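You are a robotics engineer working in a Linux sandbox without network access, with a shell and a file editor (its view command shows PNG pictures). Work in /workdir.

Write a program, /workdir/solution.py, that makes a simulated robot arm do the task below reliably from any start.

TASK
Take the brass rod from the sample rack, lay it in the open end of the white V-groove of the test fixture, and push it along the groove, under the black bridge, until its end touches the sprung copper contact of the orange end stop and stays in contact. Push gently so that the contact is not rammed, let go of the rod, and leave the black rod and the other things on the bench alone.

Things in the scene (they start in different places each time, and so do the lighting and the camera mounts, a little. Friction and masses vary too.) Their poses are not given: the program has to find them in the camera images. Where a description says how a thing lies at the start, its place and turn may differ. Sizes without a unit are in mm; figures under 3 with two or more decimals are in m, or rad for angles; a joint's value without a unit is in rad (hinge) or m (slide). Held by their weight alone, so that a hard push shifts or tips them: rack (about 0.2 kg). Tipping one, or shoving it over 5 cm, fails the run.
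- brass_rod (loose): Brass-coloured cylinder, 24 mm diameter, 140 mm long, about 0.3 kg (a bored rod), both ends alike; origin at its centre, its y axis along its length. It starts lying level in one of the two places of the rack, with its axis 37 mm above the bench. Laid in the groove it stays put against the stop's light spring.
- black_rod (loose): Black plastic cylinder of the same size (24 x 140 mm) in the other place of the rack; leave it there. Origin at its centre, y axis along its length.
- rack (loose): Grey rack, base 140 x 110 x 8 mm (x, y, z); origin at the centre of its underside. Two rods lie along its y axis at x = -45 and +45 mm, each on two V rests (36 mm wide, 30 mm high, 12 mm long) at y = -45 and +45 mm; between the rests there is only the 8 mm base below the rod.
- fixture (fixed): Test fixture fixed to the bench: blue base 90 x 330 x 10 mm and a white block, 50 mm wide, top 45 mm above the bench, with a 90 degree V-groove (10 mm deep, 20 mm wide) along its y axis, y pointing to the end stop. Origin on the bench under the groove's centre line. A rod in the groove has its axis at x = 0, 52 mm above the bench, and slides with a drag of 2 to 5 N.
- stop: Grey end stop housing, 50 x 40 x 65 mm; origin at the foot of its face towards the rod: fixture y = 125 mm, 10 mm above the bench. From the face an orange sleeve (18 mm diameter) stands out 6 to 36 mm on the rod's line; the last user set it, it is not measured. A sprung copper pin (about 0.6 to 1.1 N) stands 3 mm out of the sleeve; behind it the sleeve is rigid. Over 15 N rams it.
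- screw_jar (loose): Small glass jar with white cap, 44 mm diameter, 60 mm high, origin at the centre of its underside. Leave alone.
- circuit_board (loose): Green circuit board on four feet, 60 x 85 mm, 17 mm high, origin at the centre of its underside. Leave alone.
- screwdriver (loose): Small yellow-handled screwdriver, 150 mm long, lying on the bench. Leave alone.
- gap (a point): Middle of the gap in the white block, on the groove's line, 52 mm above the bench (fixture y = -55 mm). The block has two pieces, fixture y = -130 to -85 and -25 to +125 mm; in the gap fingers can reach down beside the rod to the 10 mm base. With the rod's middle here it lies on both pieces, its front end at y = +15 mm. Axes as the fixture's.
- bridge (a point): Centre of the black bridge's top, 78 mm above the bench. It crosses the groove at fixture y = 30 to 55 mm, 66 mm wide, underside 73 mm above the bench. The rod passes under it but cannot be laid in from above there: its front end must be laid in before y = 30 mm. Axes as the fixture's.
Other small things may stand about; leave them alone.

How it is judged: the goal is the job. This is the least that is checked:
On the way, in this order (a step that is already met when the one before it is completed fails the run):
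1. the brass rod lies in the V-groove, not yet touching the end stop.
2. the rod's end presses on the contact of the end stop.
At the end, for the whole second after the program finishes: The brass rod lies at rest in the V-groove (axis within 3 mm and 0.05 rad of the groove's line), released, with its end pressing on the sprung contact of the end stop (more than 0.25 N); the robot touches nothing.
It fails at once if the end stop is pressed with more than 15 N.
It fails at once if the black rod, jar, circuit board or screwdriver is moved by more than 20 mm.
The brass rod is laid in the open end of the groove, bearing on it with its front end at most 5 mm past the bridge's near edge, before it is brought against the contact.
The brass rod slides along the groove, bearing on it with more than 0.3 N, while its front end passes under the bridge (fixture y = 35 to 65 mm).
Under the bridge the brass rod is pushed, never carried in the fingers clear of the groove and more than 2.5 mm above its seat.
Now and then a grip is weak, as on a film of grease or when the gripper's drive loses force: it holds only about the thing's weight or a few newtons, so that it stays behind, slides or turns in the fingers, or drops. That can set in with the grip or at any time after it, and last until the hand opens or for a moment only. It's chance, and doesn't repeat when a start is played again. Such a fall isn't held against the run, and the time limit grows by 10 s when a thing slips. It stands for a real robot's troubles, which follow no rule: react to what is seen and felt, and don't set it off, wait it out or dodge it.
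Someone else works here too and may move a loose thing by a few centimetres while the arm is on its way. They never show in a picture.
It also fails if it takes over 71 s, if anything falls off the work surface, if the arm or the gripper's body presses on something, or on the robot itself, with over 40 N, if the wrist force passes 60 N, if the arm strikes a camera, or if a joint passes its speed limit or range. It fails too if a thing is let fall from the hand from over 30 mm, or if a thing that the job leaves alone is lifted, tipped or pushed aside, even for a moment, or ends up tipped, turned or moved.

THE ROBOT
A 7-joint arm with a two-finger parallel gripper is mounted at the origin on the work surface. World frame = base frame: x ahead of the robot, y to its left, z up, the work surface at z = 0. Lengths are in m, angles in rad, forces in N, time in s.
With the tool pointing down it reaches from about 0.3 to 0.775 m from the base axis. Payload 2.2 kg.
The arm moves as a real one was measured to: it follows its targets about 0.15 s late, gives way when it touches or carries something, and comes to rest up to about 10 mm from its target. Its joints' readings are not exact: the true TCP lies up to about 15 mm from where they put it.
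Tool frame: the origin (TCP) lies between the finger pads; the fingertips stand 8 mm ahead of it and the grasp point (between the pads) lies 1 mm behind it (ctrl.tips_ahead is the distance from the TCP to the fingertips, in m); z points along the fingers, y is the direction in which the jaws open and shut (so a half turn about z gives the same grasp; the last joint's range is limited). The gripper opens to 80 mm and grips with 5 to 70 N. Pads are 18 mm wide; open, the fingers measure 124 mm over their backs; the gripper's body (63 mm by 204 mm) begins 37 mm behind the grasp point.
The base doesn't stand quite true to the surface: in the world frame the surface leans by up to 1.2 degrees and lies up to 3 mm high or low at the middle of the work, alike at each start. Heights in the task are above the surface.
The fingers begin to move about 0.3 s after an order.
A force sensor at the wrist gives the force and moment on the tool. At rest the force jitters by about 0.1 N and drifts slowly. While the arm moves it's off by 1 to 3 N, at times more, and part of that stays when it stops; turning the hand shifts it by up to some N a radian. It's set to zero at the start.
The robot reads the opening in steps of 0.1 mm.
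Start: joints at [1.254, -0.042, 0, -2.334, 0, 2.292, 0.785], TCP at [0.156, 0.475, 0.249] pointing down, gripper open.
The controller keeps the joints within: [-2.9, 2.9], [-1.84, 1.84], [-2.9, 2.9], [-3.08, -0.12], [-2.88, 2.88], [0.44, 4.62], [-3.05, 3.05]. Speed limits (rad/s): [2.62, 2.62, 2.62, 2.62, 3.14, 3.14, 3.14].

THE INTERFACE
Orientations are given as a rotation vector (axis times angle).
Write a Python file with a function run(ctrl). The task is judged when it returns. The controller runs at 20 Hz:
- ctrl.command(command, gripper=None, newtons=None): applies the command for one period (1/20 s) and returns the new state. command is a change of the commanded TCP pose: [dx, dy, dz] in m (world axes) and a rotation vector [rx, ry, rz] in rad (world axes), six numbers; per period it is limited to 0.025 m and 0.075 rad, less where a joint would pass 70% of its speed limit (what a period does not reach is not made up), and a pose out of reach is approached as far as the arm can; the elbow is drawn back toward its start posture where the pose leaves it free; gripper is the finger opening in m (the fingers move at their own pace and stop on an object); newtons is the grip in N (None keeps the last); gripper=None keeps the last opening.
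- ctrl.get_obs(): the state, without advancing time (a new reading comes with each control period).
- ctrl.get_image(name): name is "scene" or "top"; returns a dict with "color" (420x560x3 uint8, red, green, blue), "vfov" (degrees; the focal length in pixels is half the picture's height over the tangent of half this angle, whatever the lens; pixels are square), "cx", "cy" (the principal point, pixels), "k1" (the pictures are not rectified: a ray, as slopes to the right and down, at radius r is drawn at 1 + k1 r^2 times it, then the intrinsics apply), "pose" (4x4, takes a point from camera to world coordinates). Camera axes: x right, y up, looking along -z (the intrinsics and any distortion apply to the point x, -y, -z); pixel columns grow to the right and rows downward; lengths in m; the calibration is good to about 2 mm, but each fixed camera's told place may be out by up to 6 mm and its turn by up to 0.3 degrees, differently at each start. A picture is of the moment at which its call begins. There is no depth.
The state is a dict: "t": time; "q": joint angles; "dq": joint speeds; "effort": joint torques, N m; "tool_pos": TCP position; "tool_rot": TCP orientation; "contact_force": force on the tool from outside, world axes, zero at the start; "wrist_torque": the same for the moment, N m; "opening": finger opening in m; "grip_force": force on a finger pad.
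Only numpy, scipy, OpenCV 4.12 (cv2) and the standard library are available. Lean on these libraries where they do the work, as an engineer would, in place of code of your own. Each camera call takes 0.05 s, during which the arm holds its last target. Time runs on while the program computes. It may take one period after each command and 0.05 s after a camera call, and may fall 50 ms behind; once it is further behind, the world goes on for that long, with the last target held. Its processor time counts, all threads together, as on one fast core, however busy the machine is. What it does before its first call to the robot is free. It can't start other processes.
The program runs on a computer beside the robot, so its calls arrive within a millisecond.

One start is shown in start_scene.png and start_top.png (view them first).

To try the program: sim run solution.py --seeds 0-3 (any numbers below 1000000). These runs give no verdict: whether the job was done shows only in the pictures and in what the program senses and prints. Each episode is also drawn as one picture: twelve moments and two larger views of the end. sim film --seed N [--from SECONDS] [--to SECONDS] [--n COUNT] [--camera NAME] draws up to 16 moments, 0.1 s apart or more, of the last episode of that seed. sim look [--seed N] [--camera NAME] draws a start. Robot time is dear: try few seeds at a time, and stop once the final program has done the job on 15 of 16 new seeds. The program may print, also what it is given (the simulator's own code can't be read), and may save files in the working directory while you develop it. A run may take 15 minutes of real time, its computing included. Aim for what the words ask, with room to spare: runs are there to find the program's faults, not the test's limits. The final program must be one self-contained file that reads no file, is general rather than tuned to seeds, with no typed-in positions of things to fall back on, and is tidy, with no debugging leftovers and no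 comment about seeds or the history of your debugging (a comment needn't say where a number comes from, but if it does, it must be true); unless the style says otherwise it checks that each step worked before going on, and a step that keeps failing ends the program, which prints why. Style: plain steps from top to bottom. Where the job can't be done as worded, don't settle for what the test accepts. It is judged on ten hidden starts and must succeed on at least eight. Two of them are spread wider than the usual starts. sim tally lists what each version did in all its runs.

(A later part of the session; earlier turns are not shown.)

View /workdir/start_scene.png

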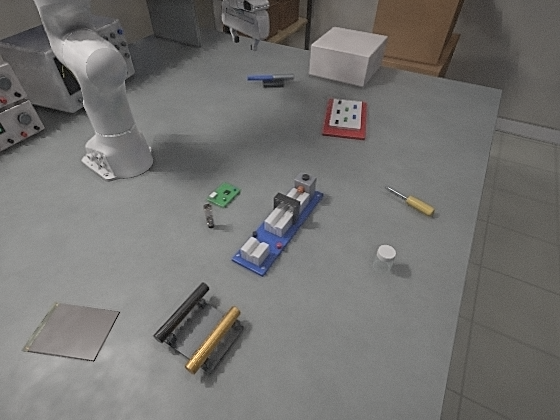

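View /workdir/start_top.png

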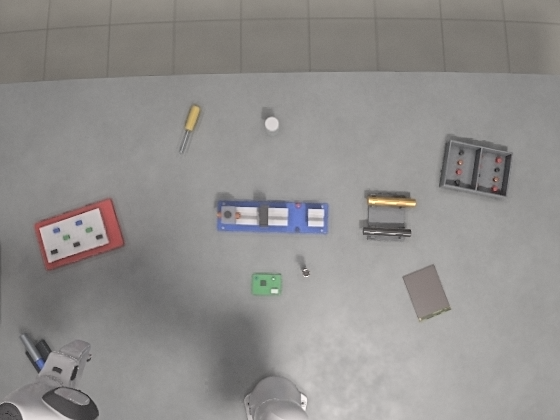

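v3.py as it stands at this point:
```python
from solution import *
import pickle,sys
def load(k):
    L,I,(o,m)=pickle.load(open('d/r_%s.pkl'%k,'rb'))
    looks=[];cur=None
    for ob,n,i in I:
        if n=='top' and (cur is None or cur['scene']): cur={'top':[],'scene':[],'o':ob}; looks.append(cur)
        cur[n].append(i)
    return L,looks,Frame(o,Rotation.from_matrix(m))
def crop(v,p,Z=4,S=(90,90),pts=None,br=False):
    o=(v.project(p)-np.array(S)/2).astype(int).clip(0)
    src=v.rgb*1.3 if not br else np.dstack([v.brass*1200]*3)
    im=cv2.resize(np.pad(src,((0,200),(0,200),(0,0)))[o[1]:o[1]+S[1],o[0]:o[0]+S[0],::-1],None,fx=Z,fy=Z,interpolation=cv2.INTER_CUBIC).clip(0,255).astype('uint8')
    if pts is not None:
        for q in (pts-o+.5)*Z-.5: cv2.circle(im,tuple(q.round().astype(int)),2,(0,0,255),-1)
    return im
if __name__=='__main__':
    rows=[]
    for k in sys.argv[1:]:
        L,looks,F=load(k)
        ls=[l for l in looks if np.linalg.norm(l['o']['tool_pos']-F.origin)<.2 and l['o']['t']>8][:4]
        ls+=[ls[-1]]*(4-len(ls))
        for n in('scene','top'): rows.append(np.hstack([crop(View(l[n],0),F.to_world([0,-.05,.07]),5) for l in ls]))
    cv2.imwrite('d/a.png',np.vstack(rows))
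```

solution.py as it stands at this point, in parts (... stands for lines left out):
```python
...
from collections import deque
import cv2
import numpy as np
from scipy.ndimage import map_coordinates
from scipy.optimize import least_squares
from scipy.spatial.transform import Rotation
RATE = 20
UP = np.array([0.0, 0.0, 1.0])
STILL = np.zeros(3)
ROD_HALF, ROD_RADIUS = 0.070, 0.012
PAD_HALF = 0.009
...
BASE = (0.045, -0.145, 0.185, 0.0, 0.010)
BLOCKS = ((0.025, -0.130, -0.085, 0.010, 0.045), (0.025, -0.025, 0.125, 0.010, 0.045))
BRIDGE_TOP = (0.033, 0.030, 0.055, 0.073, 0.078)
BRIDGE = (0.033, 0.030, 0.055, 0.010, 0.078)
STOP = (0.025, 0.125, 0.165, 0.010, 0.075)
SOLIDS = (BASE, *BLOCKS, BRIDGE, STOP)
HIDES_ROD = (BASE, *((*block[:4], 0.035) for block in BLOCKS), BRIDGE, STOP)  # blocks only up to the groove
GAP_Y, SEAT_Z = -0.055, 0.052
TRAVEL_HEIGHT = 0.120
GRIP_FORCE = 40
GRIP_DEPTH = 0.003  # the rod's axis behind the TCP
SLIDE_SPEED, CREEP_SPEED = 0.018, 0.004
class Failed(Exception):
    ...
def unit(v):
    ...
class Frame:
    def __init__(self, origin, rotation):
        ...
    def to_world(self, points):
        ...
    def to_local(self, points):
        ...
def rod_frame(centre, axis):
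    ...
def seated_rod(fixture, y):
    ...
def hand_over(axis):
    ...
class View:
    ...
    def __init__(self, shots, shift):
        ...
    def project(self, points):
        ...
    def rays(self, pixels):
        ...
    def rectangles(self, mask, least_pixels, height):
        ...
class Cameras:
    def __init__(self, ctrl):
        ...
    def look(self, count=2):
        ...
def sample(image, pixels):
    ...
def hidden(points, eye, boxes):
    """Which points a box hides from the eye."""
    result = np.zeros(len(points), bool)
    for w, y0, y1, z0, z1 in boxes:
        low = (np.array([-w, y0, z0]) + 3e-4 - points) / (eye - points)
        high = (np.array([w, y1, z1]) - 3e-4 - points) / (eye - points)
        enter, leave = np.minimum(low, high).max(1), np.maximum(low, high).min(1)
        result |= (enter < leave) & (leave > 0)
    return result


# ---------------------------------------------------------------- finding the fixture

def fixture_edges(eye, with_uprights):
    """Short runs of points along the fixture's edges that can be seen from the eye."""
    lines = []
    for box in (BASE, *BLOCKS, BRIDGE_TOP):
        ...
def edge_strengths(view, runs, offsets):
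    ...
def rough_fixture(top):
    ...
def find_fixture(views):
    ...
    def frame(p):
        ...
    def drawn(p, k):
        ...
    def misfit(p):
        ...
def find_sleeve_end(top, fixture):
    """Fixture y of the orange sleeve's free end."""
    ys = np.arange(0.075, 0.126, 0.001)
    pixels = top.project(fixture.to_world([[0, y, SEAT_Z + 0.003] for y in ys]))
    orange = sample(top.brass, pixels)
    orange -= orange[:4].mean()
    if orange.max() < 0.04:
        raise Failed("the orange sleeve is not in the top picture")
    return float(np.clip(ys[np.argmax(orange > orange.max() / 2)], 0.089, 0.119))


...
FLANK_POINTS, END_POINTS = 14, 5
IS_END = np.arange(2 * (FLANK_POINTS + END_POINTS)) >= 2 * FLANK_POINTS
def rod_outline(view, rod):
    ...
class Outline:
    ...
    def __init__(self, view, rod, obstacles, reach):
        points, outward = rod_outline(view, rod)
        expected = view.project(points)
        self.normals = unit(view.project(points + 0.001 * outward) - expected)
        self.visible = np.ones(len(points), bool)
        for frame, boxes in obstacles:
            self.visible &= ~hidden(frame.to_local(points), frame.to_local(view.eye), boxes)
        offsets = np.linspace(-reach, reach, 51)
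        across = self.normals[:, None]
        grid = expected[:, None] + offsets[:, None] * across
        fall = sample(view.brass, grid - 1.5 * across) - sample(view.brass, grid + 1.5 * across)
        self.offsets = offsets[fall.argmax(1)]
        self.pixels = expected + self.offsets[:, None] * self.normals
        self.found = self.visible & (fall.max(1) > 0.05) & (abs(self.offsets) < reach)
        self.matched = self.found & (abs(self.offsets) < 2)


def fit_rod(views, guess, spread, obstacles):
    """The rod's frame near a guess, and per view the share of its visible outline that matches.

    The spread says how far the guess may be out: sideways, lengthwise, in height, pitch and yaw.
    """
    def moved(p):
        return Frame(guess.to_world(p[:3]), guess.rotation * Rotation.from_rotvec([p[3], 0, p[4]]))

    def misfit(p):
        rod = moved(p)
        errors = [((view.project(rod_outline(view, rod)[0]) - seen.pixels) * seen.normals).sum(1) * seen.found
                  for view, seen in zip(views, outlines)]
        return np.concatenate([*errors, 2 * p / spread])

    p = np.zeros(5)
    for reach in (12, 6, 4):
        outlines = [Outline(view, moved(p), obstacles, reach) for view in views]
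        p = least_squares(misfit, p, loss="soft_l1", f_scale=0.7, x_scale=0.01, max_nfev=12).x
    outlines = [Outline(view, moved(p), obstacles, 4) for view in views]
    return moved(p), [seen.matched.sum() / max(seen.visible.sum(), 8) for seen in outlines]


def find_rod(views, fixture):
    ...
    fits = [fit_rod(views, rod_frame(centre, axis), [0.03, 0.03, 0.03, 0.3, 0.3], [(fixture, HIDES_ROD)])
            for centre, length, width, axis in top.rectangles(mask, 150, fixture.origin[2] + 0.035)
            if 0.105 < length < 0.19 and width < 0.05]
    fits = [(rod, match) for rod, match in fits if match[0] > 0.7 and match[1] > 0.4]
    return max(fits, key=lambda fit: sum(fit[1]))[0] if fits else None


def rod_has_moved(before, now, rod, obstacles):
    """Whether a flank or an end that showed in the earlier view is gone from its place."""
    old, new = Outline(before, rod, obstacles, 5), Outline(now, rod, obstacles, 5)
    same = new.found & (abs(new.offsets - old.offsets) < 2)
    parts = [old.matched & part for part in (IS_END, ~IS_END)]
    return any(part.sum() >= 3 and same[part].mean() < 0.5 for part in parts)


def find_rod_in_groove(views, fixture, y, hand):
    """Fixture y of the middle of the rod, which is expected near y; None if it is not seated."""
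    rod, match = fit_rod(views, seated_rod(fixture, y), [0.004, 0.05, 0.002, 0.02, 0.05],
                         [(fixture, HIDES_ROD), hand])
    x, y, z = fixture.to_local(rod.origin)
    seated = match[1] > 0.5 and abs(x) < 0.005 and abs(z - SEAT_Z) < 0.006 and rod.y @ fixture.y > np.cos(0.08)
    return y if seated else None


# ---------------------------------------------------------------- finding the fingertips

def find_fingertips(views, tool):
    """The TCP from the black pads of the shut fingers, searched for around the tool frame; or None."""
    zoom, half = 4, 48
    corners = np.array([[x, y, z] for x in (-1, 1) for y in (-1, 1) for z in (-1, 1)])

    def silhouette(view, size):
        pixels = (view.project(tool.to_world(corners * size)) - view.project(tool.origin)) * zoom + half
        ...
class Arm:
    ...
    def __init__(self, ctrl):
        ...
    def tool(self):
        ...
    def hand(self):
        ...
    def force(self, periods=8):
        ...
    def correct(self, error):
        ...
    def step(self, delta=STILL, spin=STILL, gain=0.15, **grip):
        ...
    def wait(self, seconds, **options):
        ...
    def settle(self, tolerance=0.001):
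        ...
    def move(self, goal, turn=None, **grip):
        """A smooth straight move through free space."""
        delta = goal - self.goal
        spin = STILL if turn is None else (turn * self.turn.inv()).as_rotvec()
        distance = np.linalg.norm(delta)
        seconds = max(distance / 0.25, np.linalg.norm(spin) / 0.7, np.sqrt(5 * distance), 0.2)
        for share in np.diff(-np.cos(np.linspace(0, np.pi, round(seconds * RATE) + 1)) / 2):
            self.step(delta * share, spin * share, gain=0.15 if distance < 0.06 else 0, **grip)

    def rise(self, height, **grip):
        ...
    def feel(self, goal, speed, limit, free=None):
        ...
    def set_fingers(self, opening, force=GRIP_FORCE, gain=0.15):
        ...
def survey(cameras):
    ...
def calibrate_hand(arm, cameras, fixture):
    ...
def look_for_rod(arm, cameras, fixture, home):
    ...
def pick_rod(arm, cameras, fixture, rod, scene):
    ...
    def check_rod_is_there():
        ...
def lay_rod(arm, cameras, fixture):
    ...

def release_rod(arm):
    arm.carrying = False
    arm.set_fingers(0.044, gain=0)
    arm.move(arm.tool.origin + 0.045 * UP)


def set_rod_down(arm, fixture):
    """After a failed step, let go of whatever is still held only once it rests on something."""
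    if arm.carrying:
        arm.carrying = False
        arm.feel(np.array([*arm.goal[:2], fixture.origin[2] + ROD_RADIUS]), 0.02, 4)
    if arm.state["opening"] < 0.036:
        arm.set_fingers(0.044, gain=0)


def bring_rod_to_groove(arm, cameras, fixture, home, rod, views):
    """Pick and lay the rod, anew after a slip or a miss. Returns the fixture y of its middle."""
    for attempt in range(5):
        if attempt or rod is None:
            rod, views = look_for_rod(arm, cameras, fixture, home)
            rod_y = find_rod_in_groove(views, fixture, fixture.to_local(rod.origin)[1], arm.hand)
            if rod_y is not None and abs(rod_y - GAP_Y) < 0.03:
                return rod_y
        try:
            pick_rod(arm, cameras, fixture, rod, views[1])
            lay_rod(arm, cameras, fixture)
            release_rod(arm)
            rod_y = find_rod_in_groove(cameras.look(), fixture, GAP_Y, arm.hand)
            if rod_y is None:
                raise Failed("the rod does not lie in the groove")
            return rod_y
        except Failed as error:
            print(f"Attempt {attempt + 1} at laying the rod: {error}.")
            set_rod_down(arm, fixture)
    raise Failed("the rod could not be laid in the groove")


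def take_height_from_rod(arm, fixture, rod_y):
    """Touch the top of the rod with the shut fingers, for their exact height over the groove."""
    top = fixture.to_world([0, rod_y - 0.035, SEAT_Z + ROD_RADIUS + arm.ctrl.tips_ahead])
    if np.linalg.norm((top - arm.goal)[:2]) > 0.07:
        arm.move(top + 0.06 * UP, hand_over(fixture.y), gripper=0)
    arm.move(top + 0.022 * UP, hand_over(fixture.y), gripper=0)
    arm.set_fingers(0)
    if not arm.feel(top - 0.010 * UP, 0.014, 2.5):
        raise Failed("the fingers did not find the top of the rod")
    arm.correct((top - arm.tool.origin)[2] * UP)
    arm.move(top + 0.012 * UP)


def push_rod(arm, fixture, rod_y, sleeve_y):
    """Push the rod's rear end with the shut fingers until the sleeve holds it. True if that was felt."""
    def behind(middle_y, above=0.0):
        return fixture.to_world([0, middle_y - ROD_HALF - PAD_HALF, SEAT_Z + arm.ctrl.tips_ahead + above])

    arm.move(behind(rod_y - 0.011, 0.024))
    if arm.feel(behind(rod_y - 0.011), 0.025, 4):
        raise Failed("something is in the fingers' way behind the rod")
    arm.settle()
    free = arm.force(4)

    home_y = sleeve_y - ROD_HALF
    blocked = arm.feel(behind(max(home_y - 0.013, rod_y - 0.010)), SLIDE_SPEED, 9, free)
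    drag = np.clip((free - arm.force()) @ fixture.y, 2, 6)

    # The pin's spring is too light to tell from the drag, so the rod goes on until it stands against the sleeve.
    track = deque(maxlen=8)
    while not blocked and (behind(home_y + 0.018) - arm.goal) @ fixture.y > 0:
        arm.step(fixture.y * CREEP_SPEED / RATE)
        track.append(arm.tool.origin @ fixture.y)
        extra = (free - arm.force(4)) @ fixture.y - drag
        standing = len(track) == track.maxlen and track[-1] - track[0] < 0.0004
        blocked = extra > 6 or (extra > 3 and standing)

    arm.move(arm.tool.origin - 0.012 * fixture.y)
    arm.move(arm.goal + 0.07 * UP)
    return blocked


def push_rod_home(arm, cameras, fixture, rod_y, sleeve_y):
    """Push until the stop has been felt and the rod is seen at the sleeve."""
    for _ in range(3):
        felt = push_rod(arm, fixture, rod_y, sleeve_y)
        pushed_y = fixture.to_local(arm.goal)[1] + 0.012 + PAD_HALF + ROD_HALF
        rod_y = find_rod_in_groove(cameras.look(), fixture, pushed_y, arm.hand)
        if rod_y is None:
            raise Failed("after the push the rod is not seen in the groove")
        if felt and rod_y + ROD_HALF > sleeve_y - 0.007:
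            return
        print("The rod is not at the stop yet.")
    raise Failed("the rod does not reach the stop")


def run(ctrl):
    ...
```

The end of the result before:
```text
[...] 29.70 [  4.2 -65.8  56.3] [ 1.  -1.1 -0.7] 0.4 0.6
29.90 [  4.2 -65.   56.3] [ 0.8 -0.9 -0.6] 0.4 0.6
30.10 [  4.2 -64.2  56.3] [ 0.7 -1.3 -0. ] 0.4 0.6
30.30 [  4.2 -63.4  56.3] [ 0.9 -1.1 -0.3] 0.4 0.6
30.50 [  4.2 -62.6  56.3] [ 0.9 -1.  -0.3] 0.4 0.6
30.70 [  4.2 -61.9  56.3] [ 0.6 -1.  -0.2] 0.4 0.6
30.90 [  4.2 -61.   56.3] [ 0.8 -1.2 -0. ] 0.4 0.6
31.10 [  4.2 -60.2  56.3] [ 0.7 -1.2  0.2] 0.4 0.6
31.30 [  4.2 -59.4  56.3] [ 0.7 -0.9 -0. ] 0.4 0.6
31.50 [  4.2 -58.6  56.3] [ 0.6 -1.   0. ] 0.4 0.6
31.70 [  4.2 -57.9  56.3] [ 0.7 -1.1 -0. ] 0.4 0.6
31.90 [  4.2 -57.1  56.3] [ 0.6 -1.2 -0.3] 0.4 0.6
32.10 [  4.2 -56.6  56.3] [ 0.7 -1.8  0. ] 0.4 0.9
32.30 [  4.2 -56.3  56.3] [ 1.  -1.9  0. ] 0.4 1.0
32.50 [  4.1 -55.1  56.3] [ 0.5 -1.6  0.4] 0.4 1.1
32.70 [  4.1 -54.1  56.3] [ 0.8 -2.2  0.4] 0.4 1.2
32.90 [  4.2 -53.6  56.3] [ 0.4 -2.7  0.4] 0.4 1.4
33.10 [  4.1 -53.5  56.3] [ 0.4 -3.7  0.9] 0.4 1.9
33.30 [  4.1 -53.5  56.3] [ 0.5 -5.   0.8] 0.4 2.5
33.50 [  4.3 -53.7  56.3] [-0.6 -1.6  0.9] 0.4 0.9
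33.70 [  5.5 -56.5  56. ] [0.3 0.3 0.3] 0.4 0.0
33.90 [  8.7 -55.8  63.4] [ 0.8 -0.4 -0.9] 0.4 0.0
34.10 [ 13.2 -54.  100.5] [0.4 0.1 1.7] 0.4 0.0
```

```bash
cd /workdir; python3 - <<'E'
s=open('solution.py').read()
def rep(a,b):
    global s
    assert s.count(a)==1,(a,s.count(a)); s=s.replace(a,b)
rep("""    return float(np.clip(ys[np.argmax(orange > orange.max() / 2)], 0.089, 0.119))""",
"""    # The copper pin and the colours' blur make the sleeve look about 5 mm longer.
    return np.clip(ys[np.argmax(orange > orange.max() / 2)] + 0.005, 0.089, 0.119)""")
rep("np.linalg.norm(spin) / 0.7,","np.linalg.norm(spin) / 0.55,")
rep("""    arm.set_fingers(0.044, gain=0)
    arm.move(arm.tool.origin + 0.045 * UP)""","""    arm.set_fingers(0.060, gain=0)
    arm.move(arm.goal + 0.050 * UP)""")
rep("""    arm.move(top + 0.012 * UP)
""","""    arm.move(top + 0.018 * UP)
    arm.settle(0.004)
""")
rep("""    arm.move(behind(rod_y - 0.011, 0.024))
""","""    arm.move(behind(rod_y - 0.011, 0.030))
    arm.settle(0.003)
""")
rep("""    arm.move(arm.tool.origin - 0.012 * fixture.y)
    arm.move(arm.goal + 0.07 * UP)
    return blocked
""","""    pushed_y = fixture.to_local(arm.tool.origin)[1] + PAD_HALF + ROD_HALF
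    arm.move(behind(pushed_y - 0.014))
    arm.settle(0.004)
    arm.move(arm.goal + 0.07 * UP)
    return blocked, pushed_y
""")
rep("""        felt = push_rod(arm, fixture, rod_y, sleeve_y)
        pushed_y = fixture.to_local(arm.goal)[1] + 0.012 + PAD_HALF + ROD_HALF
""","""        felt, pushed_y = push_rod(arm, fixture, rod_y, sleeve_y)
""")
rep('''until the sleeve holds it. True if that was felt."""''','''until the sleeve holds it.

    Returns whether the sleeve was felt, and the fixture y that the rod's middle was pushed to.
    """''')
rep("home_y + 0.018","home_y + 0.020")
open('solution.py','w').write(s)
E
cat > chk.py <<'E'
# after-the-run check: what changed between first and last top picture, and the end state close up
from v3 import *
rows=[]
for k in sys.argv[1:]:
    L,looks,F=load(k)
    a,b=View(looks[0]['top'],0),View(looks[-1]['top'],0)
    rod=find_rod([a,View(looks[0]['scene'],0)],F)
    s0,s1=View(looks[0]['scene'],0),View(looks[-1]['scene'],0)
    g=lambda v:cv2.cvtColor(crop(v,rod.origin,2,(150,150)),cv2.COLOR_BGR2GRAY)
    d=np.dstack([g(s1),g(s1),g(s0)])
    ob=[o for o in L if isinstance(o,dict)]
    dq=np.array([abs(o['dq']) for o in ob]); print(k,'dq',dq.max(0).round(1),'at',ob[dq.max(1).argmax()]['t'])
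    rows.append(np.hstack([d,crop(s1,F.to_world([0,.04,.05]),4,(75,75))]))
while len(rows)%3: rows.append(rows[0]*0)
cv2.imwrite('d/a.png',np.vstack([np.hstack(rows[i:i+3]) for i in range(0,len(rows),3)]))
E
cat > go.sh <<'E'
cat solution.py dbg.py $2 > t.py; sim run t.py --seeds $1 > d/out.txt; sed 's/array//g; s/np.float64//g; s/  */ /g' d/out.txt | grep -v drawn; python3 chk.py $(grep ' log ' d/out.txt | awk '{print $2}')
E
sh go.sh 1-6
```

View /workdir/d/a.png

```text
seed 1: ran (39.48 s, 0.12 s of it while the program computed)
 peaks (forces smoothed over 0.04 s; joint_speed as a share of its limit): {'wrist_N': 6.39, 'joint_speed': 0.66}
 printed:
 0.4 fit_rod (([ 380.5, -261.7, 26.2]), 'd', ([-1.1, -0.2, 5. ]), ([-0.107, 0.994, 0.002]), ([1., 1.]))
 0.4 survey (([576.3, 247.6, -13.8]), ([ 0. , -0.007, 0.273]), 'sleeve', (0.10300000000000002))
 4.0 find_fingertips [ -7.4 13.3 -19.6]
 5.7 find_fingertips [ -7.6 13.3 -19.5]
 grip dF [ 0.4 -0.6 -0.9] dp [ 0. 0. -0.1]
 12.5 pick_rod (([-321.4, -442. , 50.7]), ([-0. , -0. , -2.5]), ([-0.052, 0.04 , 0.009]), 0.0232, 39.9, None)
 16.7 fit_rod (([ 1.4, -50.4, 87. ]), 'd', ([-1.2, 4.9, 0.3]), ([-0.261, 0.959, -0.114]), ([0.88, 1. ]))
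 19.0 lay_rod (([ 1.4, -59.9, 49.8]), ([-3.5, -0. , 2.1]), ([-0.324, 0.801, -0.01 ]), 0.0232, 39.9, None)
 20.6 fit_rod (([ -0.6, -55. , 51.6]), 'd', ([-0.6, -0. , -0.4]), ([-0.264, 0.965, 0.003]), ([0.88, 1. ]))
 24.6 take_height_from_rod [ -7.5 13.3 -18. ]
 37.9 push_rod (([ 10.8, -58.8, 120.8]), ([ 0.5, -0.3, 1.9]), ([-0.055, 0.019, -0.007]), 0.0004, 0.0, (np.True_, (0.03326394860658516)))
 38.1 fit_rod (([-0.2, 40.6, 52. ]), 'd', ([-0.2, 7.4, 0. ]), ([-0.269, 0.963, 0. ]), ([0., 1.]))
 Done: the rod lies in the groove against the stop.
 log 445503
seed 2: ran (38.83 s, 0.12 s of it while the program computed)
 peaks (forces smoothed over 0.04 s; joint_speed as a share of its limit): {'wrist_N': 6.31, 'joint_speed': 0.52}
 printed:
 0.4 fit_rod (([ 593.7, -221.6, 45.5]), 'd', ([0.5, 2.1, 5.1]), ([-0.041, 0.999, -0.03 ]), ([1. , 0.95]))
 0.4 survey (([573.9, 60. , 5.4]), ([-0.012, 0.002, -0.242]), 'sleeve', (0.10700000000000003))
 4.2 find_fingertips [-1.1 2.9 -1.1]
 5.3 find_fingertips [-1.1 2.7 -1.9]
 grip dF [-0.4 0.2 0.2] dp [ 0.2 0.3 -0.2]
 13.2 pick_rod (([ 91.6, -269.6, 47.6]), ([ 0.1, -0.1, -3.5]), ([-0.05 , 0.038, -0.002]), 0.0232, 40.0, None)
 16.1 fit_rod (([ -1.1, -54.4, 90.5]), 'd', ([-2. , 0.8, -0.8]), ([0.245, 0.969, 0.01 ]), ([0.62, 1. ]))
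 18.5 lay_rod (([ 1.4, -55.6, 49.2]), ([-4. , -0.6, 1.7]), ([0.207, 0.791, 0.093]), 0.0232, 40.0, None)
 20.1 fit_rod (([ -1. , -57. , 51.8]), 'd', ([-1. , -2. , -0.2]), ([ 0.238, 0.971, -0.01 ]), ([0.38, 1. ]))
 24.2 take_height_from_rod [-1.1 2.8 1.8]
 37.2 push_rod (([ 8.6, -54.9, 116.2]), ([ 0.6, -0.2, -0.6]), ([-0.011, -0.017, 0.012]), 0.0004, 0.0, (np.True_, (0.03656577956108799)))
 37.4 fit_rod (([ 0.5, 35.6, 52. ]), 'd', ([ 0.5, -0.9, -0. ]), ([ 0.241, 0.97 , -0.011]), ([0.62, 1. ]))
 Done: the rod lies in the groove against the stop.
 log 456942
seed 3: ran (39.01 s, 0.11 s of it while the program computed)
 peaks (forces smoothed over 0.04 s; joint_speed as a share of its limit): {'wrist_N': 6.97, 'joint_speed': 0.56}
 printed:
 0.4 fit_rod (([ 503.9, -230.4, 39.5]), 'd', ([0.4, 4.4, 6.7]), ([ 0.044, 0.999, -0.025]), ([1. , 0.97]))
 0.4 survey (([458.4, 153.9, -2.3]), ([-0.017, 0.011, 0.056]), 'sleeve', (0.11800000000000004))
 3.8 find_fingertips [-4.6 -0.7 -3.8]
 5.9 find_fingertips [-3.9 -0.7 -2.9]
 grip dF [-0.2 -0.6 0.4] dp [ 0.1 0. -0.1]
 12.8 pick_rod (([ 29.6, -390.3, 43.5]), ([-0.1, -0.1, -3.7]), ([-0.062, 0.029, -0.005]), 0.0232, 40.0, None)
 15.6 fit_rod (([ -1.7, -57.4, 90.1]), 'd', ([-0.3, -2.4, 0.4]), ([-0.055, 0.997, -0.05 ]), ([1., 1.]))
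 18.0 lay_rod (([ -0. , -52.3, 48.8]), ([-2.3, -0.5, 1.2]), ([0.074, 0.512, 0.178]), 0.0232, 40.0, None)
 19.6 fit_rod (([ -1. , -55.9, 51.7]), 'd', ([-1. , -0.9, -0.3]), ([-0.046, 0.999, -0.015]), ([1., 1.]))
 23.4 take_height_from_rod [-4.2 -0.7 -3.8]
 37.4 push_rod (([ 8.8, -42.4, 112.9]), ([2. , 0.1, 1.7]), ([-0.013, -0.013, 0.003]), 0.0004, 0.0, (np.True_, (0.0501213074798424)))
 37.6 fit_rod (([ 0.4, 48.4, 52. ]), 'd', ([ 0.4, -1.7, -0. ]), ([-0.053, 0.998, -0.017]), ([0., 1.]))
 Done: the rod lies in the groove against the stop.
 log 469973
seed 4: ran (40.25 s, 0.1 s of it while the program computed)
 peaks (forces smoothed over 0.04 s; joint_speed as a share of its limit): {'wrist_N': 6.1, 'joint_speed': 0.56}
 printed:
 0.4 fit_rod (([ 527.1, -178.9, 39.9]), 'd', ([0.5, 0.5, 1.3]), ([ 0.004, 0.999, -0.051]), ([0.97, 1. ]))
 0.4 survey (([518. , 201.2, 3.5]), ([-0.007, -0.006, -0.255]), 'sleeve', (0.09900000000000002))
 3.6 find_fingertips [-9.9 1.8 -0.7]
 5.2 find_fingertips [-10. 2.4 -0.7]
 grip dF [ 0.4 -0.7 -0.1] dp [ 0.2 0.1 -0.1]
 12.2 pick_rod (([ 112.2, -366.1, 41. ]), ([ 0.2, -0. , -3.7]), ([-0.058, 0.033, -0.001]), 0.0232, 40.0, None)
 15.8 fit_rod (([ 3. , -55.8, 88.9]), 'd', ([-0.3, -2.2, 1.2]), ([ 0.255, 0.965, -0.067]), ([1., 1.]))
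 18.4 lay_rod (([ -0.7, -52.1, 45.3]), ([-3.2, -0.7, 1.2]), ([0.276, 0.643, 0.139]), 0.0232, 40.0, None)
 20.1 fit_rod (([ -0.3, -54.5, 51.8]), 'd', ([-0.3, 0.5, -0.2]), ([ 0.252, 0.968, -0.005]), ([1., 1.]))
 24.1 take_height_from_rod [-10. 2.1 1. ]
 38.6 push_rod (([ 8.7, -55.5, 118.9]), ([ 0.5, -0.3, -0.5]), ([-0.022, 0.006, 0.006]), 0.0004, 0.0, (np.True_, (0.0336366053282343)))
 38.9 fit_rod (([ 0.2, 37.9, 52. ]), 'd', ([ 0.2, 4.3, -0. ]), ([ 0.253, 0.968, -0.007]), ([0., 1.]))
 Done: the rod lies in the groove against the stop.
 log 446565
seed 5: ran (39.6 s, 0.1 s of it while the program computed)
 peaks (forces smoothed over 0.04 s; joint_speed as a share of its limit): {'wrist_N': 6.38, 'joint_speed': 0.46}
 printed:
 0.4 fit_rod (([ 347.3, -255.8, 34.8]), 'd', ([-0.2, 1.1, 2.5]), ([0.524, 0.852, 0.01 ]), ([1., 1.]))
 0.4 survey (([496.4, 82. , -2.7]), ([-0.01 , 0.004, -0.129]), 'sleeve', (0.11400000000000003))
 4.0 find_fingertips [-6.7 3.1 -7.4]
 5.2 find_fingertips [-6.9 3.4 -8. ]
 grip dF [ 0.2 -0.7 -1.5] dp [-0.1 0.4 -0.2]
 12.8 pick_rod (([-102.5, -354.8, 45.7]), ([ 0.4, 0.1, -3.6]), ([-0.026, 0.054, 0.008]), 0.0232, 39.9, None)
 16.4 fit_rod (([ 1.2, -54.1, 88.7]), 'd', ([-1.6, 1.4, 0.9]), ([ 0.13 , 0.991, -0.038]), ([0.62, 1. ]))
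 18.6 lay_rod (([ 1.9, -56.3, 48.2]), ([-2.5, -0.7, 1.1]), ([-0.023, 0.552, 0.026]), 0.0232, 39.9, None)
 20.2 fit_rod (([ -1.3, -56.6, 51.5]), 'd', ([-1.3, -1.6, -0.5]), ([ 0.133, 0.991, -0.008]), ([0.62, 1. ]))
 24.2 take_height_from_rod [-6.8 3.2 -5.6]
 38.0 push_rod (([ 9.3, -45.5, 112.7]), ([0.1, 0.9, 1.7]), ([-0.031, -0.013, 0.009]), 0.0004, 0.0, (np.True_, (0.04632725623811192)))
 38.2 fit_rod (([ 0.1, 55.8, 51.6]), 'd', ([ 0.1, 9.4, -0.4]), ([ 0.133, 0.991, -0.007]), ([1., 1.]))
 Done: the rod lies in the groove against the stop.
 log 455440
seed 6: ran (39.32 s, 0.12 s of it while the program computed)
 peaks (forces smoothed over 0.04 s; joint_speed as a share of its limit): {'wrist_N': 6.52, 'joint_speed': 0.57}
 printed:
 0.4 fit_rod (([ 570. , -293.9, 42.2]), 'd', ([-1.6, 3.9, 6.3]), ([-0.116, 0.992, -0.052]), ([1., 1.]))
 0.4 fit_rod (([452.7, 707.7, 9.5]), 'd', ([-18.6, 4.7, -26.4]), ([0.956, 0.293, 0.035]), ([0.66, 0.13]))
 0.4 survey (([541. , 94.6, 0.9]), ([-0.016, -0.007, -0.071]), 'sleeve', (0.11300000000000003))
 4.1 find_fingertips [-5.4 2.4 -2.5]
 5.3 find_fingertips [-5.1 2.5 -4.3]
 grip dF [-0.8 0.4 0.5] dp [ 0.5 0.5 -0.2]
 13.1 pick_rod (([ 62. , -387.8, 44.6]), ([ 0.1, -0.1, -3.6]), ([-0.059, 0.047, -0.005]), 0.0232, 40.0, None)
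 16.0 fit_rod (([ -1.7, -55.5, 91.5]), 'd', ([-0.9, -0.9, 0.3]), ([ 0.075, 0.996, -0.042]), ([0.88, 1. ]))
 18.5 lay_rod (([ 0.6, -54.5, 47.8]), ([-1.8, -0.5, 1.5]), ([0.079, 0.523, 0.057]), 0.0232, 40.0, None)
 20.1 fit_rod (([ -0.8, -55.9, 51.6]), 'd', ([-0.8, -0.9, -0.4]), ([ 0.074, 0.997, -0.014]), ([0.88, 0.83]))
 24.1 take_height_from_rod [-5.2 2.4 -1.9]
 37.7 push_rod (([ 8.1, -47.5, 115. ]), ([-0.2, 0.5, 1.3]), ([-0.003, 0.001, -0.008]), 0.0004, 0.0, (np.True_, (0.04486647669370524)))
 37.9 fit_rod (([ 0. , 56.6, 52.1]), 'd', ([ 0. , 11.8, 0.1]), ([ 0.077, 0.997, -0.016]), ([0.5, 1. ]))
 Done: the rod lies in the groove against the stop.
 log 482611
6 run
445503 dq [1.  0.5 0.4 0.7 1.7 0.7 2.1] at 6.825
456942 dq [0.6 0.5 0.5 0.5 1.6 0.4 1.3] at 6.225
469973 dq [0.6 0.5 0.4 0.5 1.8 0.6 1.5] at 6.9583
446565 dq [0.6 0.5 0.4 0.4 1.7 0.6 1.5] at 6.35
455440 dq [0.6 0.6 0.4 0.4 1.4 0.5 1. ] at 6.7
482611 dq [0.9 0.5 0.6 0.6 1.8 0.5 1.7] at 6.1667
```

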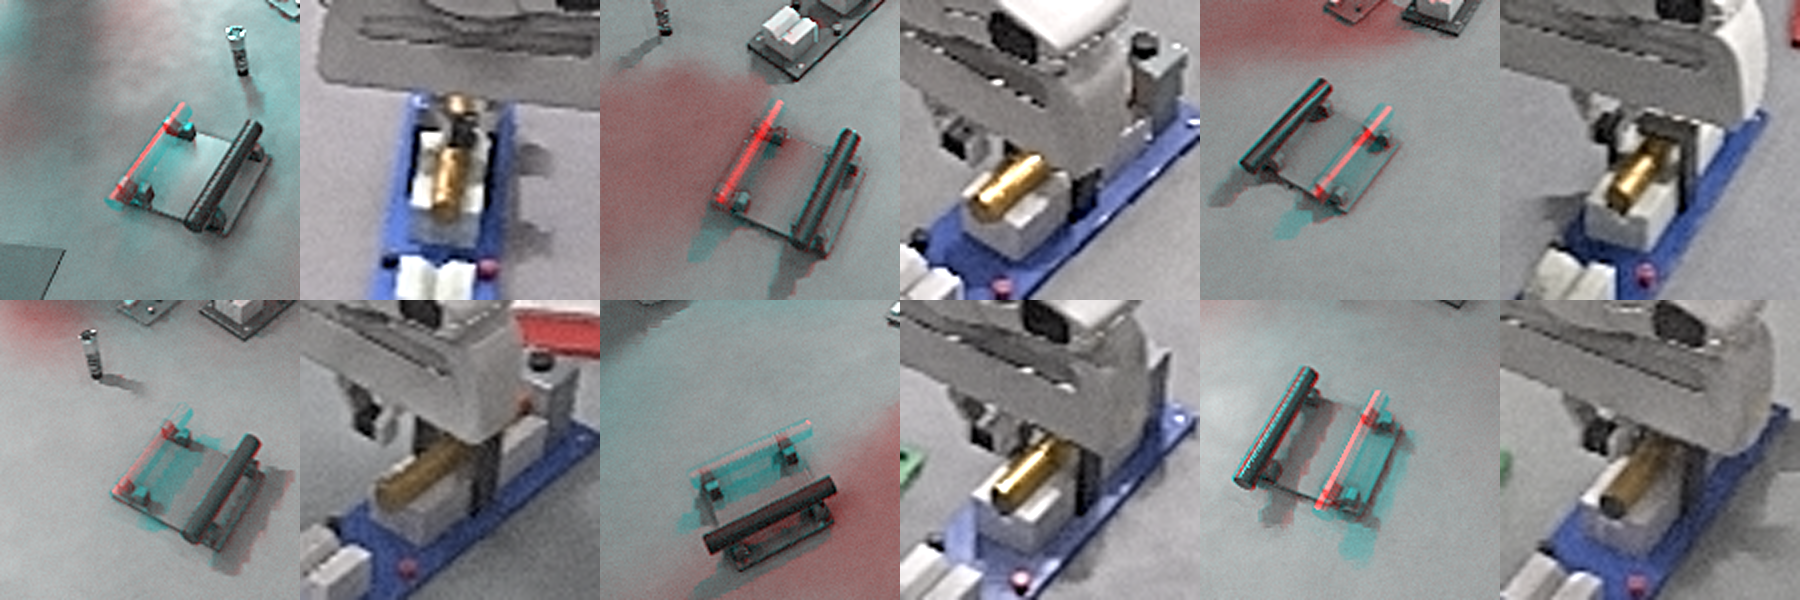

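```bash
cd /workdir; python3 - <<'E'
s=open('solution.py').read()
def rep(a,b):
    global s
    assert s.count(a)==1,(a,s.count(a)); s=s.replace(a,b)
a=s.index("def rod_has_moved"); b=s.index("def find_rod_in_groove")
s=s[:a]+'''def rod_has_moved(before, now, rod, obstacles):
    """Whether what still shows of the rod differs from an earlier view.

    An end face may lose its colour in the hand's shadow, so the ends are judged by what lies
    just short of them and just beyond them.
    """
    old, new = Outline(before, rod, obstacles, 5), Outline(now, rod, obstacles, 5)
    flanks = old.matched & ~IS_END
    same = new.found & (abs(new.offsets - old.offsets) < 2)
    if flanks.sum() >= 4 and same[flanks].mean() < 0.5:
        return True
    beyond = (old.pixels + 4 * old.normals)[old.matched & IS_END]
    if (sample(now.brass, beyond) > 0.08).sum() >= 3:
        return True
    facing = unit(np.cross(np.cross(rod.y, now.eye - rod.origin), rod.y))
    short = rod.to_world([[0, -0.058, 0], [0, 0.058, 0]]) + ROD_RADIUS * facing
    pixels = now.project(short)[in_sight(short, now, obstacles)]
    return bool(((sample(before.brass, pixels) > 0.08) & (sample(now.brass, pixels) < 0.04)).any())


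'''+s[b:]
rep("""        self.visible = np.ones(len(points), bool)
        for frame, boxes in obstacles:
            self.visible &= ~hidden(frame.to_local(points), frame.to_local(view.eye), boxes)
""","""        self.visible = in_sight(points, view, obstacles)
""")
rep("""    return result

""","""    return result


def in_sight(points, view, obstacles):
    \"\"\"Which points the camera can see past the obstacles, each a frame with boxes in it.\"\"\"
    return ~np.any([hidden(frame.to_local(points), frame.to_local(view.eye), boxes)
                    for frame, boxes in obstacles], axis=0)

""")
rep("[seen.matched.sum() / max(seen.visible.sum(), 8) for","[(seen.matched.sum() + 1) / (seen.visible.sum() + 2) for")
rep("""        arm.feel(np.array([*arm.goal[:2], fixture.origin[2] + ROD_RADIUS]), 0.02, 4)""","""        arm.feel(arm.goal - 0.022 * UP, 0.02, 4)""")
rep("def set_rod_down(arm, fixture):","def set_rod_down(arm):")
rep("set_rod_down(arm, fixture)","set_rod_down(arm)")
rep('"""After a failed step, let go of whatever is still held only once it rests on something."""','"""After a failed step, lower a rod that is still held onto what is just below it, and let go."""')
rep("""    arm.move(behind(rod_y - 0.011, 0.030))
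    arm.settle(0.003)
    if arm.feel(behind(rod_y - 0.011), 0.025, 4):
        raise Failed("something is in the fingers' way behind the rod")
""","""    for start_y in (rod_y - 0.014, rod_y - 0.030):
        arm.move(behind(start_y, 0.030))
        arm.settle(0.003)
        if not arm.feel(behind(start_y), 0.025, 4):
            break
        arm.move(behind(start_y, 0.030))
    else:
        raise Failed("something is in the fingers' way behind the rod")
""")
rep("max(home_y - 0.013, rod_y - 0.010)","max(home_y - 0.013, start_y + 0.001)")
open('solution.py','w').write(s)
E
cat > v5.py <<'E'
from v3 import *
import glob
for f in glob.glob('d/r_*'):
    k=f[4:-4]; L,looks,F=load(k)
    F,sh=find_fixture([View(looks[0][n],0) for n in('top','scene')])
    mk=lambda l:[View(l[n],s) for n,s in zip(('top','scene'),sh)]
    def arm(l,off):
        class C:
            def get_obs(s): return l['o']
        a=Arm(C()); a.offset=off; return a
    a=arm(looks[1],np.zeros(3)); off=find_fingertips(mk(looks[1]),a.tool)-a.tool.origin
    v0=mk(looks[0]); rod=find_rod(v0,F)
    for l in looks[3:5]:
        a=arm(l,off); ob=[(F,HIDES_ROD),a.hand]; now=mk(l)[1]
        old,new=Outline(v0[1],rod,ob,5),Outline(now,rod,ob,5); fl=old.matched&~IS_END
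        res=[]
        for d in ([0,0,0],[.007,0,0],[-.007,0,0],[0,.02,0],[0,-.02,0]):
            # pretend that the rod had lain elsewhere in the earlier picture
            r2=Frame(rod.to_world(d),rod.rotation); sft=now.project(r2.origin)-now.project(rod.origin)
            b=mk(looks[0])[1]; b.brass=cv2.warpAffine(b.brass,np.float32([[1,0,sft[0]],[0,1,sft[1]]]),(560,420))
            res.append(int(rod_has_moved(b,now,r2,ob)))
        print(k,fl.sum(),(new.found&(abs(new.offsets-old.offsets)<2))[fl].mean().round(2),(old.matched&IS_END).sum(),np.round(sample(now.brass,now.project(rod.to_world([0,-.058*np.sign(rod.y[1]),.011])[None])),2),res)
E
python3 v5.py
cat > drop.py <<'E'

_D={}
def _hook(s,k):
    o=s.c.get_obs(); F=_G.get('F')
    if F is None: return k
    frac=_D.setdefault('f',[-0.33,-0.24,-0.15,-0.07][int(_I[0][2]['pose'][0,3]*1e6)%4])
    if 'n' not in _D and o['grip_force']>20 and o['tool_pos'][2]>0.09 and F.to_local(o['tool_pos'])[1]>frac-0.07:
        _D['n']=0; print('  DROP',frac,o['t'])
    if 'n' in _D:
        _D['n']+=1
        if _D['n']<3: return dict(gripper=0.028)
        if _D['n']==3: return dict(gripper=0.0)
    return k
E
sh go.sh 1-4 drop.py
```

```text
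469973 13 1.0 5 [0.15] [0, 1, 1, 1, 0]
469973 8 1.0 5 [0.15] [0, 1, 1, 1, 0]
462970 14 1.0 5 [0.15] [0, 1, 1, 1, 0]
462970 9 1.0 5 [0.15] [0, 1, 1, 1, 0]
482611 14 1.0 5 [0.15] [0, 1, 1, 1, 0]
482611 9 1.0 5 [0.15] [0, 1, 1, 1, 0]
455440 10 1.0 10 [0.15] [0, 1, 1, 1, 1]
455440 0 nan 0 [0.15] [0, 0, 0, 0, 1]
456942 14 1.0 5 [0.15] [0, 1, 1, 1, 0]
456942 9 1.0 5 [0.15] [0, 1, 1, 1, 0]
445503 15 1.0 5 [0.15] [0, 1, 1, 1, 0]
445503 9 1.0 5 [0.15] [0, 1, 1, 1, 0]
446565 15 1.0 5 [0.15] [0, 1, 1, 1, 0]
446565 9 1.0 5 [0.15] [0, 1, 1, 1, 0]
seed 1: ran (41.48 s, 0.38 s of it while the program computed)
 peaks (forces smoothed over 0.04 s; joint_speed as a share of its limit): {'wrist_N': 7.8, 'joint_speed': 0.66}
 printed:
 0.4 fit_rod (([ 380.5, -261.7, 26.2]), 'd', ([-1.1, -0.2, 5. ]), ([-0.107, 0.994, 0.002]), ([0.98, 0.98]))
 0.4 survey (([576.3, 247.6, -13.8]), ([ 0. , -0.007, 0.273]), 'sleeve', (0.10300000000000002))
 4.0 find_fingertips [ -7.4 13.3 -19.6]
 5.7 find_fingertips [ -7.6 13.3 -19.5]
 grip dF [ 0.3 -0.5 -0.9] dp [ 0. 0. -0.1]
 12.5 pick_rod (([-321.4, -442. , 50.7]), ([ 0. , 0.1, -2.4]), ([-0.051, 0.039, 0.01 ]), 0.0232, 39.9, None)
 DROP -0.07 14.5583
 15.1 lay_rod FAILED the rod slipped out of the fingers
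 Attempt 1 at laying the rod: the rod slipped out of the fingers.
 17.5 fit_rod (([ 41.2, -38. , 32.3]), 'd', ([ 1.7, 1.8, -2.4]), ([ 0.41 , 0.836, -0.364]), ([0.9 , 0.98]))
 17.9 fit_rod (([ 41. , -38.3, 32.3]), 'd', ([ 1.7, 1.4, -2.4]), ([ 0.408, 0.835, -0.369]), ([0.9 , 0.98]))
 18.0 fit_rod (([ 2.2, -16.9, 53.2]), 'd', ([ 2.2, 21.3, 1.2]), ([-0.285, 0.958, -0.005]), ([0.26, 0.29]))
 21.0 pick_rod FAILED something is in the fingers' way
 Attempt 2 at laying the rod: something is in the fingers' way.
 22.8 fit_rod (([ 41. , -38.4, 32.9]), 'd', ([ 1.9, 1.3, -1.9]), ([ 0.41 , 0.839, -0.358]), ([0.9 , 0.98]))
 23.2 fit_rod (([ 41.4, -37.8, 32.2]), 'd', ([ 1.7, 1.9, -2.5]), ([ 0.41 , 0.837, -0.364]), ([0.92, 0.98]))
 23.3 fit_rod (([ 2.2, -17.5, 53.3]), 'd', ([ 2.2, 20.3, 1.3]), ([-0.285, 0.958, -0.005]), ([0.26, 0.29]))
 27.3 pick_rod FAILED something is in the fingers' way
 Attempt 3 at laying the rod: something is in the fingers' way.
 29.1 fit_rod (([ 40.9, -38.3, 32.8]), 'd', ([ 1.7, 1.3, -1.9]), ([ 0.41 , 0.838, -0.36 ]), ([0.95, 0.98]))
 29.5 fit_rod (([ 41. , -38.3, 32.7]), 'd', ([ 1.6, 1.4, -2. ]), ([ 0.409, 0.838, -0.362]), ([0.9 , 0.98]))
 29.6 fit_rod (([ 2.1, -17. , 53.1]), 'd', ([ 2.1, 21.2, 1.1]), ([-0.286, 0.958, -0.005]), ([0.26, 0.29]))
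 33.7 pick_rod FAILED something is in the fingers' way
 Attempt 4 at laying the rod: something is in the fingers' way.
 35.6 fit_rod (([ 41. , -38.2, 32.5]), 'd', ([ 1.7, 1.5, -2.3]), ([ 0.409, 0.837, -0.364]), ([0.92, 0.98]))
 36.0 fit_rod (([ 41.2, -38. , 32.4]), 'd', ([ 1.7, 1.7, -2.4]), ([ 0.41 , 0.837, -0.362]), ([0.92, 0.98]))
 36.0 fit_rod (([ 2.3, -16.2, 52.9]), 'd', ([ 2.3, 21.8, 0.9]), ([-0.286, 0.958, -0.004]), ([0.19, 0.26]))
 40.1 pick_rod FAILED something is in the fingers' way
 Attempt 5 at laying the rod: something is in the fingers' way.
 Stopped: the rod could not be laid in the groove.
 log 445503
seed 2: ran (53.43 s, 0.17 s of it while the program computed)
 peaks (forces smoothed over 0.04 s; joint_speed as a share of its limit): {'wrist_N': 6.17, 'joint_speed': 0.52}
 printed:
 0.4 fit_rod (([ 593.7, -221.6, 45.5]), 'd', ([0.5, 2.1, 5.1]), ([-0.041, 0.999, -0.03 ]), ([0.98, 0.92]))
 0.4 survey (([573.9, 60. , 5.4]), ([-0.012, 0.002, -0.242]), 'sleeve', (0.10700000000000003))
 4.2 find_fingertips [-1.1 2.9 -1.1]
 5.3 find_fingertips [-1.1 2.7 -1.9]
 grip dF [-0.4 0.2 0.2] dp [ 0.2 0.3 -0.2]
 13.2 pick_rod (([ 91.6, -269.6, 47.6]), ([ 0.1, -0.1, -3.5]), ([-0.05 , 0.038, -0.002]), 0.0232, 40.0, None)
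 DROP -0.15 14.325
 14.9 lay_rod FAILED the rod slipped out of the fingers
 Attempt 1 at laying the rod: the rod slipped out of the fingers.
 17.1 fit_rod (([-68.3, -33.8, 15.7]), 'd', ([ 1.7, 0.5, -18.8]), ([-0.923, 0.338, -0.182]), ([0.98, 0.98]))
 17.6 fit_rod (([-68.6, -33.6, 15.5]), 'd', ([ 1.6, 0.8, -19. ]), ([-0.924, 0.338, -0.178]), ([0.98, 0.98]))
 17.6 fit_rod (([ 3.2, 3.2, 51.8]), 'd', ([ 3.2, 36.7, -0.2]), ([ 0.223, 0.975, -0.011]), ([0.03, 0.29]))
 grip dF [ 0.6 -0.4 -0.6] dp [ 0.5 -0.5 0.3]
 25.8 pick_rod (([-62.8, -31.9, 23.4]), ([-0.3, -0. , -3.1]), ([0.079, 0.361, 0.017]), 0.0232, 40.0, None)
 30.8 fit_rod (([ -2.3, -53.9, 88.8]), 'd', ([-3.3, 0.4, -0.1]), ([0.244, 0.969, 0.045]), ([0.86, 0.94]))
 33.1 lay_rod (([ 3.7, -55.2, 49.3]), ([-3.2, -0.7, 1.7]), ([ 0.01 , 0.644, -0.011]), 0.0232, 40.0, None)
 34.7 fit_rod (([ -0.6, -54.9, 51.5]), 'd', ([-0.6, 0.1, -0.5]), ([ 0.242, 0.97 , -0.01 ]), ([0.71, 0.96]))
 38.9 take_height_from_rod [-1.1 2.8 1.7]
 51.8 push_rod (([ 8.5, -54.8, 115.5]), ([0.1, 1.8, 0.6]), ([-0.007, -0.019, -0.008]), 0.0004, 0.0, (np.True_, (0.03656798740281338)))
 52.0 fit_rod (([ 0.4, 35.3, 52. ]), 'd', ([ 0.4, -1.3, -0. ]), ([ 0.24 , 0.971, -0.011]), ([0.6, 0.9]))
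 Done: the rod lies in the groove against the stop.
 log 456942
seed 3: ran (50.56 s, 0.21 s of it while the program computed)
 peaks (forces smoothed over 0.04 s; joint_speed as a share of its limit): {'wrist_N': 6.59, 'joint_speed': 0.56}
 printed:
 0.4 fit_rod (([ 503.9, -230.4, 39.5]), 'd', ([0.4, 4.4, 6.7]), ([ 0.044, 0.999, -0.025]), ([0.98, 0.95]))
 0.4 survey (([458.4, 153.9, -2.3]), ([-0.017, 0.011, 0.056]), 'sleeve', (0.11800000000000004))
 3.8 find_fingertips [-4.6 -0.7 -3.1]
 5.9 find_fingertips [-3.9 -0.7 -2.9]
 grip dF [-0.1 -0.4 0.6] dp [ 0.1 0. -0.1]
 12.8 pick_rod (([ 29.6, -390.4, 43.5]), ([-0.2, -0.2, -3.8]), ([-0.062, 0.032, -0.005]), 0.0232, 40.0, None)
 DROP -0.24 13.9833
 14.5 lay_rod FAILED the rod slipped out of the fingers
 Attempt 1 at laying the rod: the rod slipped out of the fingers.
 16.8 fit_rod (([ 48.1, -225.8, 11.6]), 'd', ([ 1.8, 1.4, -20.2]), ([ 0.249, 0.969, -0.002]), ([0.98, 0.98]))
 17.2 fit_rod (([ 51.9, -227. , 13.3]), 'd', ([ 1.7, 1.5, -18.5]), ([0.254, 0.967, 0.004]), ([0.98, 0.98]))
 17.6 fit_rod (([ 51.9, -227.2, 13.2]), 'd', ([ 1.8, 1.2, -18.5]), ([0.255, 0.967, 0.004]), ([0.98, 0.98]))
 17.7 fit_rod (([ 45.6, -224.1, 52. ]), 'd', ([45.6, 3.1, 0. ]), ([ 0.131, 0.991, -0.019]), ([0.6 , 0.02]))
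 grip dF [ 0. -0.7 -0.2] dp [-0. -0.1 -0.1]
 24.9 pick_rod (([ 58.5, -228.4, 20.6]), ([ 0.2, 0.2, -3.8]), ([-0.051, 0.033, -0.001]), 0.0232, 39.9, None)
 27.4 fit_rod (([ -2.1, -55.2, 90.3]), 'd', ([-0. , 0.2, 0.1]), ([-0.059, 0.998, -0.028]), ([0.89, 0.94]))
 29.4 lay_rod (([ 0.7, -55.5, 50.8]), ([-2.8, -0.6, 1.6]), ([-0.126, 0.66 , -0.002]), 0.0232, 39.9, None)
 31.0 fit_rod (([ -0.9, -56. , 51.6]), 'd', ([-0.9, -1. , -0.4]), ([-0.049, 0.999, -0.014]), ([0.91, 0.96]))
 34.8 take_height_from_rod [-4.2 -0.7 -3.8]
 49.0 push_rod (([ 8.4, -42.2, 113. ]), ([ 0.6, -0.3, -0. ]), ([ 0.003, -0.021, -0.003]), 0.0004, 0.0, (np.True_, (0.050160664771664684)))
 49.2 fit_rod (([ 0.6, 50.4, 51.9]), 'd', ([ 0.6, 0.3, -0.1]), ([-0.053, 0.998, -0.017]), ([0.5 , 0.92]))
 Done: the rod lies in the groove against the stop.
 log 469973
seed 4: ran (62.43 s, 0.23 s of it while the program computed)
 peaks (forces smoothed over 0.04 s; joint_speed as a share of its limit): {'wrist_N': 32.78, 'joint_speed': 0.71}
 printed:
 0.4 fit_rod (([ 527.1, -178.9, 39.9]), 'd', ([0.5, 0.5, 1.3]), ([ 0.004, 0.999, -0.051]), ([0.95, 0.98]))
 0.4 survey (([518. , 201.2, 3.5]), ([-0.007, -0.006, -0.255]), 'sleeve', (0.09900000000000002))
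 3.6 find_fingertips [-9.9 1.8 -0.7]
 5.3 find_fingertips [-10. 2.4 -0.7]
 grip dF [ 0.5 -0.6 -0.1] dp [ 0.2 0.1 -0.1]
 12.2 pick_rod (([ 112.2, -366.1, 41. ]), ([ 0.1, -0. , -3.8]), ([-0.058, 0.033, -0.001]), 0.0232, 40.0, None)
 DROP -0.24 13.375
 13.9 lay_rod FAILED the rod slipped out of the fingers
 Attempt 1 at laying the rod: the rod slipped out of the fingers.
 16.2 fit_rod (([ 340.4, -194.8, 1.5]), 'd', ([ 7.8, 7.4, -30.2]), ([0.572, 0.82 , 0.001]), ([0.98, 0.98]))
 16.6 fit_rod (([ 365.3, -204.4, 3.1]), 'd', ([ 8.2, 6. , -28.4]), ([ 0.571, 0.821, -0.014]), ([0.98, 0.98]))
 17.0 fit_rod (([ 383.7, -211.7, 4.5]), 'd', ([ 8.5, 5.3, -26.8]), ([ 0.573, 0.82 , -0.008]), ([0.98, 0.98]))
 17.4 fit_rod (([ 392. , -214.6, 5. ]), 'd', ([ 8. , 5.7, -26.2]), ([ 0.571, 0.821, -0.022]), ([0.98, 0.98]))
 17.8 fit_rod (([ 393.8, -215.7, 6.4]), 'd', ([ 7.7, 5.1, -24.9]), ([ 0.57 , 0.821, -0.027]), ([0.98, 0.98]))
 18.2 fit_rod (([ 393.7, -215.7, 6.4]), 'd', ([ 7.6, 5. , -24.8]), ([ 0.571, 0.821, -0.023]), ([0.98, 0.98]))
 18.2 fit_rod (([ -0. , -215.7, 52. ]), 'd', ([0., 0., 0.]), ([ 0.252, 0.968, -0.007]), ([0.02, 0.02]))
 26.7 pick_rod FAILED the fingers did not close on the rod
 Attempt 2 at laying the rod: the fingers did not close on the rod.
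 29.9 fit_rod (([ 420.8, -225.4, 5.8]), 'd', ([ 8.6, 5.4, -25.2]), ([ 0.567, 0.823, -0.02 ]), ([0.95, 0.98]))
 30.3 fit_rod (([ 420.9, -225.2, 5.6]), 'd', ([ 8.5, 5.5, -25.4]), ([ 0.568, 0.822, -0.021]), ([0.95, 0.98]))
 30.4 fit_rod (([ 0. , -225.2, 52. ]), 'd', ([0., 0., 0.]), ([ 0.252, 0.968, -0.007]), ([0.02, 0.02]))
 37.9 pick_rod FAILED the fingers did not close on the rod
 Attempt 3 at laying the rod: the fingers did not close on the rod.
 41.1 fit_rod (([ 420.9, -225.4, 5.6]), 'd', ([ 8.6, 5.3, -25.4]), ([ 0.568, 0.823, -0.023]), ([0.95, 0.98]))
 41.5 fit_rod (([ 421. , -225.2, 5.5]), 'd', ([ 8.5, 5.5, -25.5]), ([ 0.566, 0.824, -0.023]), ([0.95, 0.98]))
 41.5 fit_rod (([ 0. , -225.2, 52. ]), 'd', ([0., 0., 0.]), ([ 0.252, 0.968, -0.007]), ([0.02, 0.02]))
 49.0 pick_rod FAILED the fingers did not close on the rod
 Attempt 4 at laying the rod: the fingers did not close on the rod.
 52.2 fit_rod (([ 420.9, -225.3, 5.6]), 'd', ([ 8.5, 5.4, -25.4]), ([ 0.568, 0.823, -0.019]), ([0.98, 0.98]))
 52.6 fit_rod (([ 420.9, -225.2, 5.7]), 'd', ([ 8.4, 5.5, -25.3]), ([ 0.567, 0.823, -0.025]), ([0.95, 0.98]))
 52.6 fit_rod (([ 0. , -225.2, 52. ]), 'd', ([0., 0., 0.]), ([ 0.252, 0.968, -0.007]), ([0.02, 0.02]))
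 60.1 pick_rod FAILED the fingers did not close on the rod
 Attempt 5 at laying the rod: the fingers did not close on the rod.
 Stopped: the rod could not be laid in the groove.
 log 446565
4 run
445503 dq [1.  0.8 0.4 0.8 1.7 0.7 2.1] at 6.8083
456942 dq [0.6 0.7 0.5 0.5 1.6 0.6 1.3] at 6.225
469973 dq [0.6 0.6 0.4 0.6 1.8 0.6 1.5] at 6.9833
446565 dq [0.6 1.3 0.4 1.8 1.7 0.8 1.5] at 51.775
/workdir/v5.py:22: RuntimeWarning: Mean of empty slice.
  print(k,fl.sum(),(new.found&(abs(new.offsets-old.offsets)<2))[fl].mean().round(2),(old.matched&IS_END).sum(),np.round(sample(now.brass,now.project(rod.to_world([0,-.058*np.sign(rod.y[1]),.011])[None])),2),res)
numpy/_core/_methods.py:144: RuntimeWarning: invalid value encountered in scalar divide
  ret = ret.dtype.type(ret / rcount)
```

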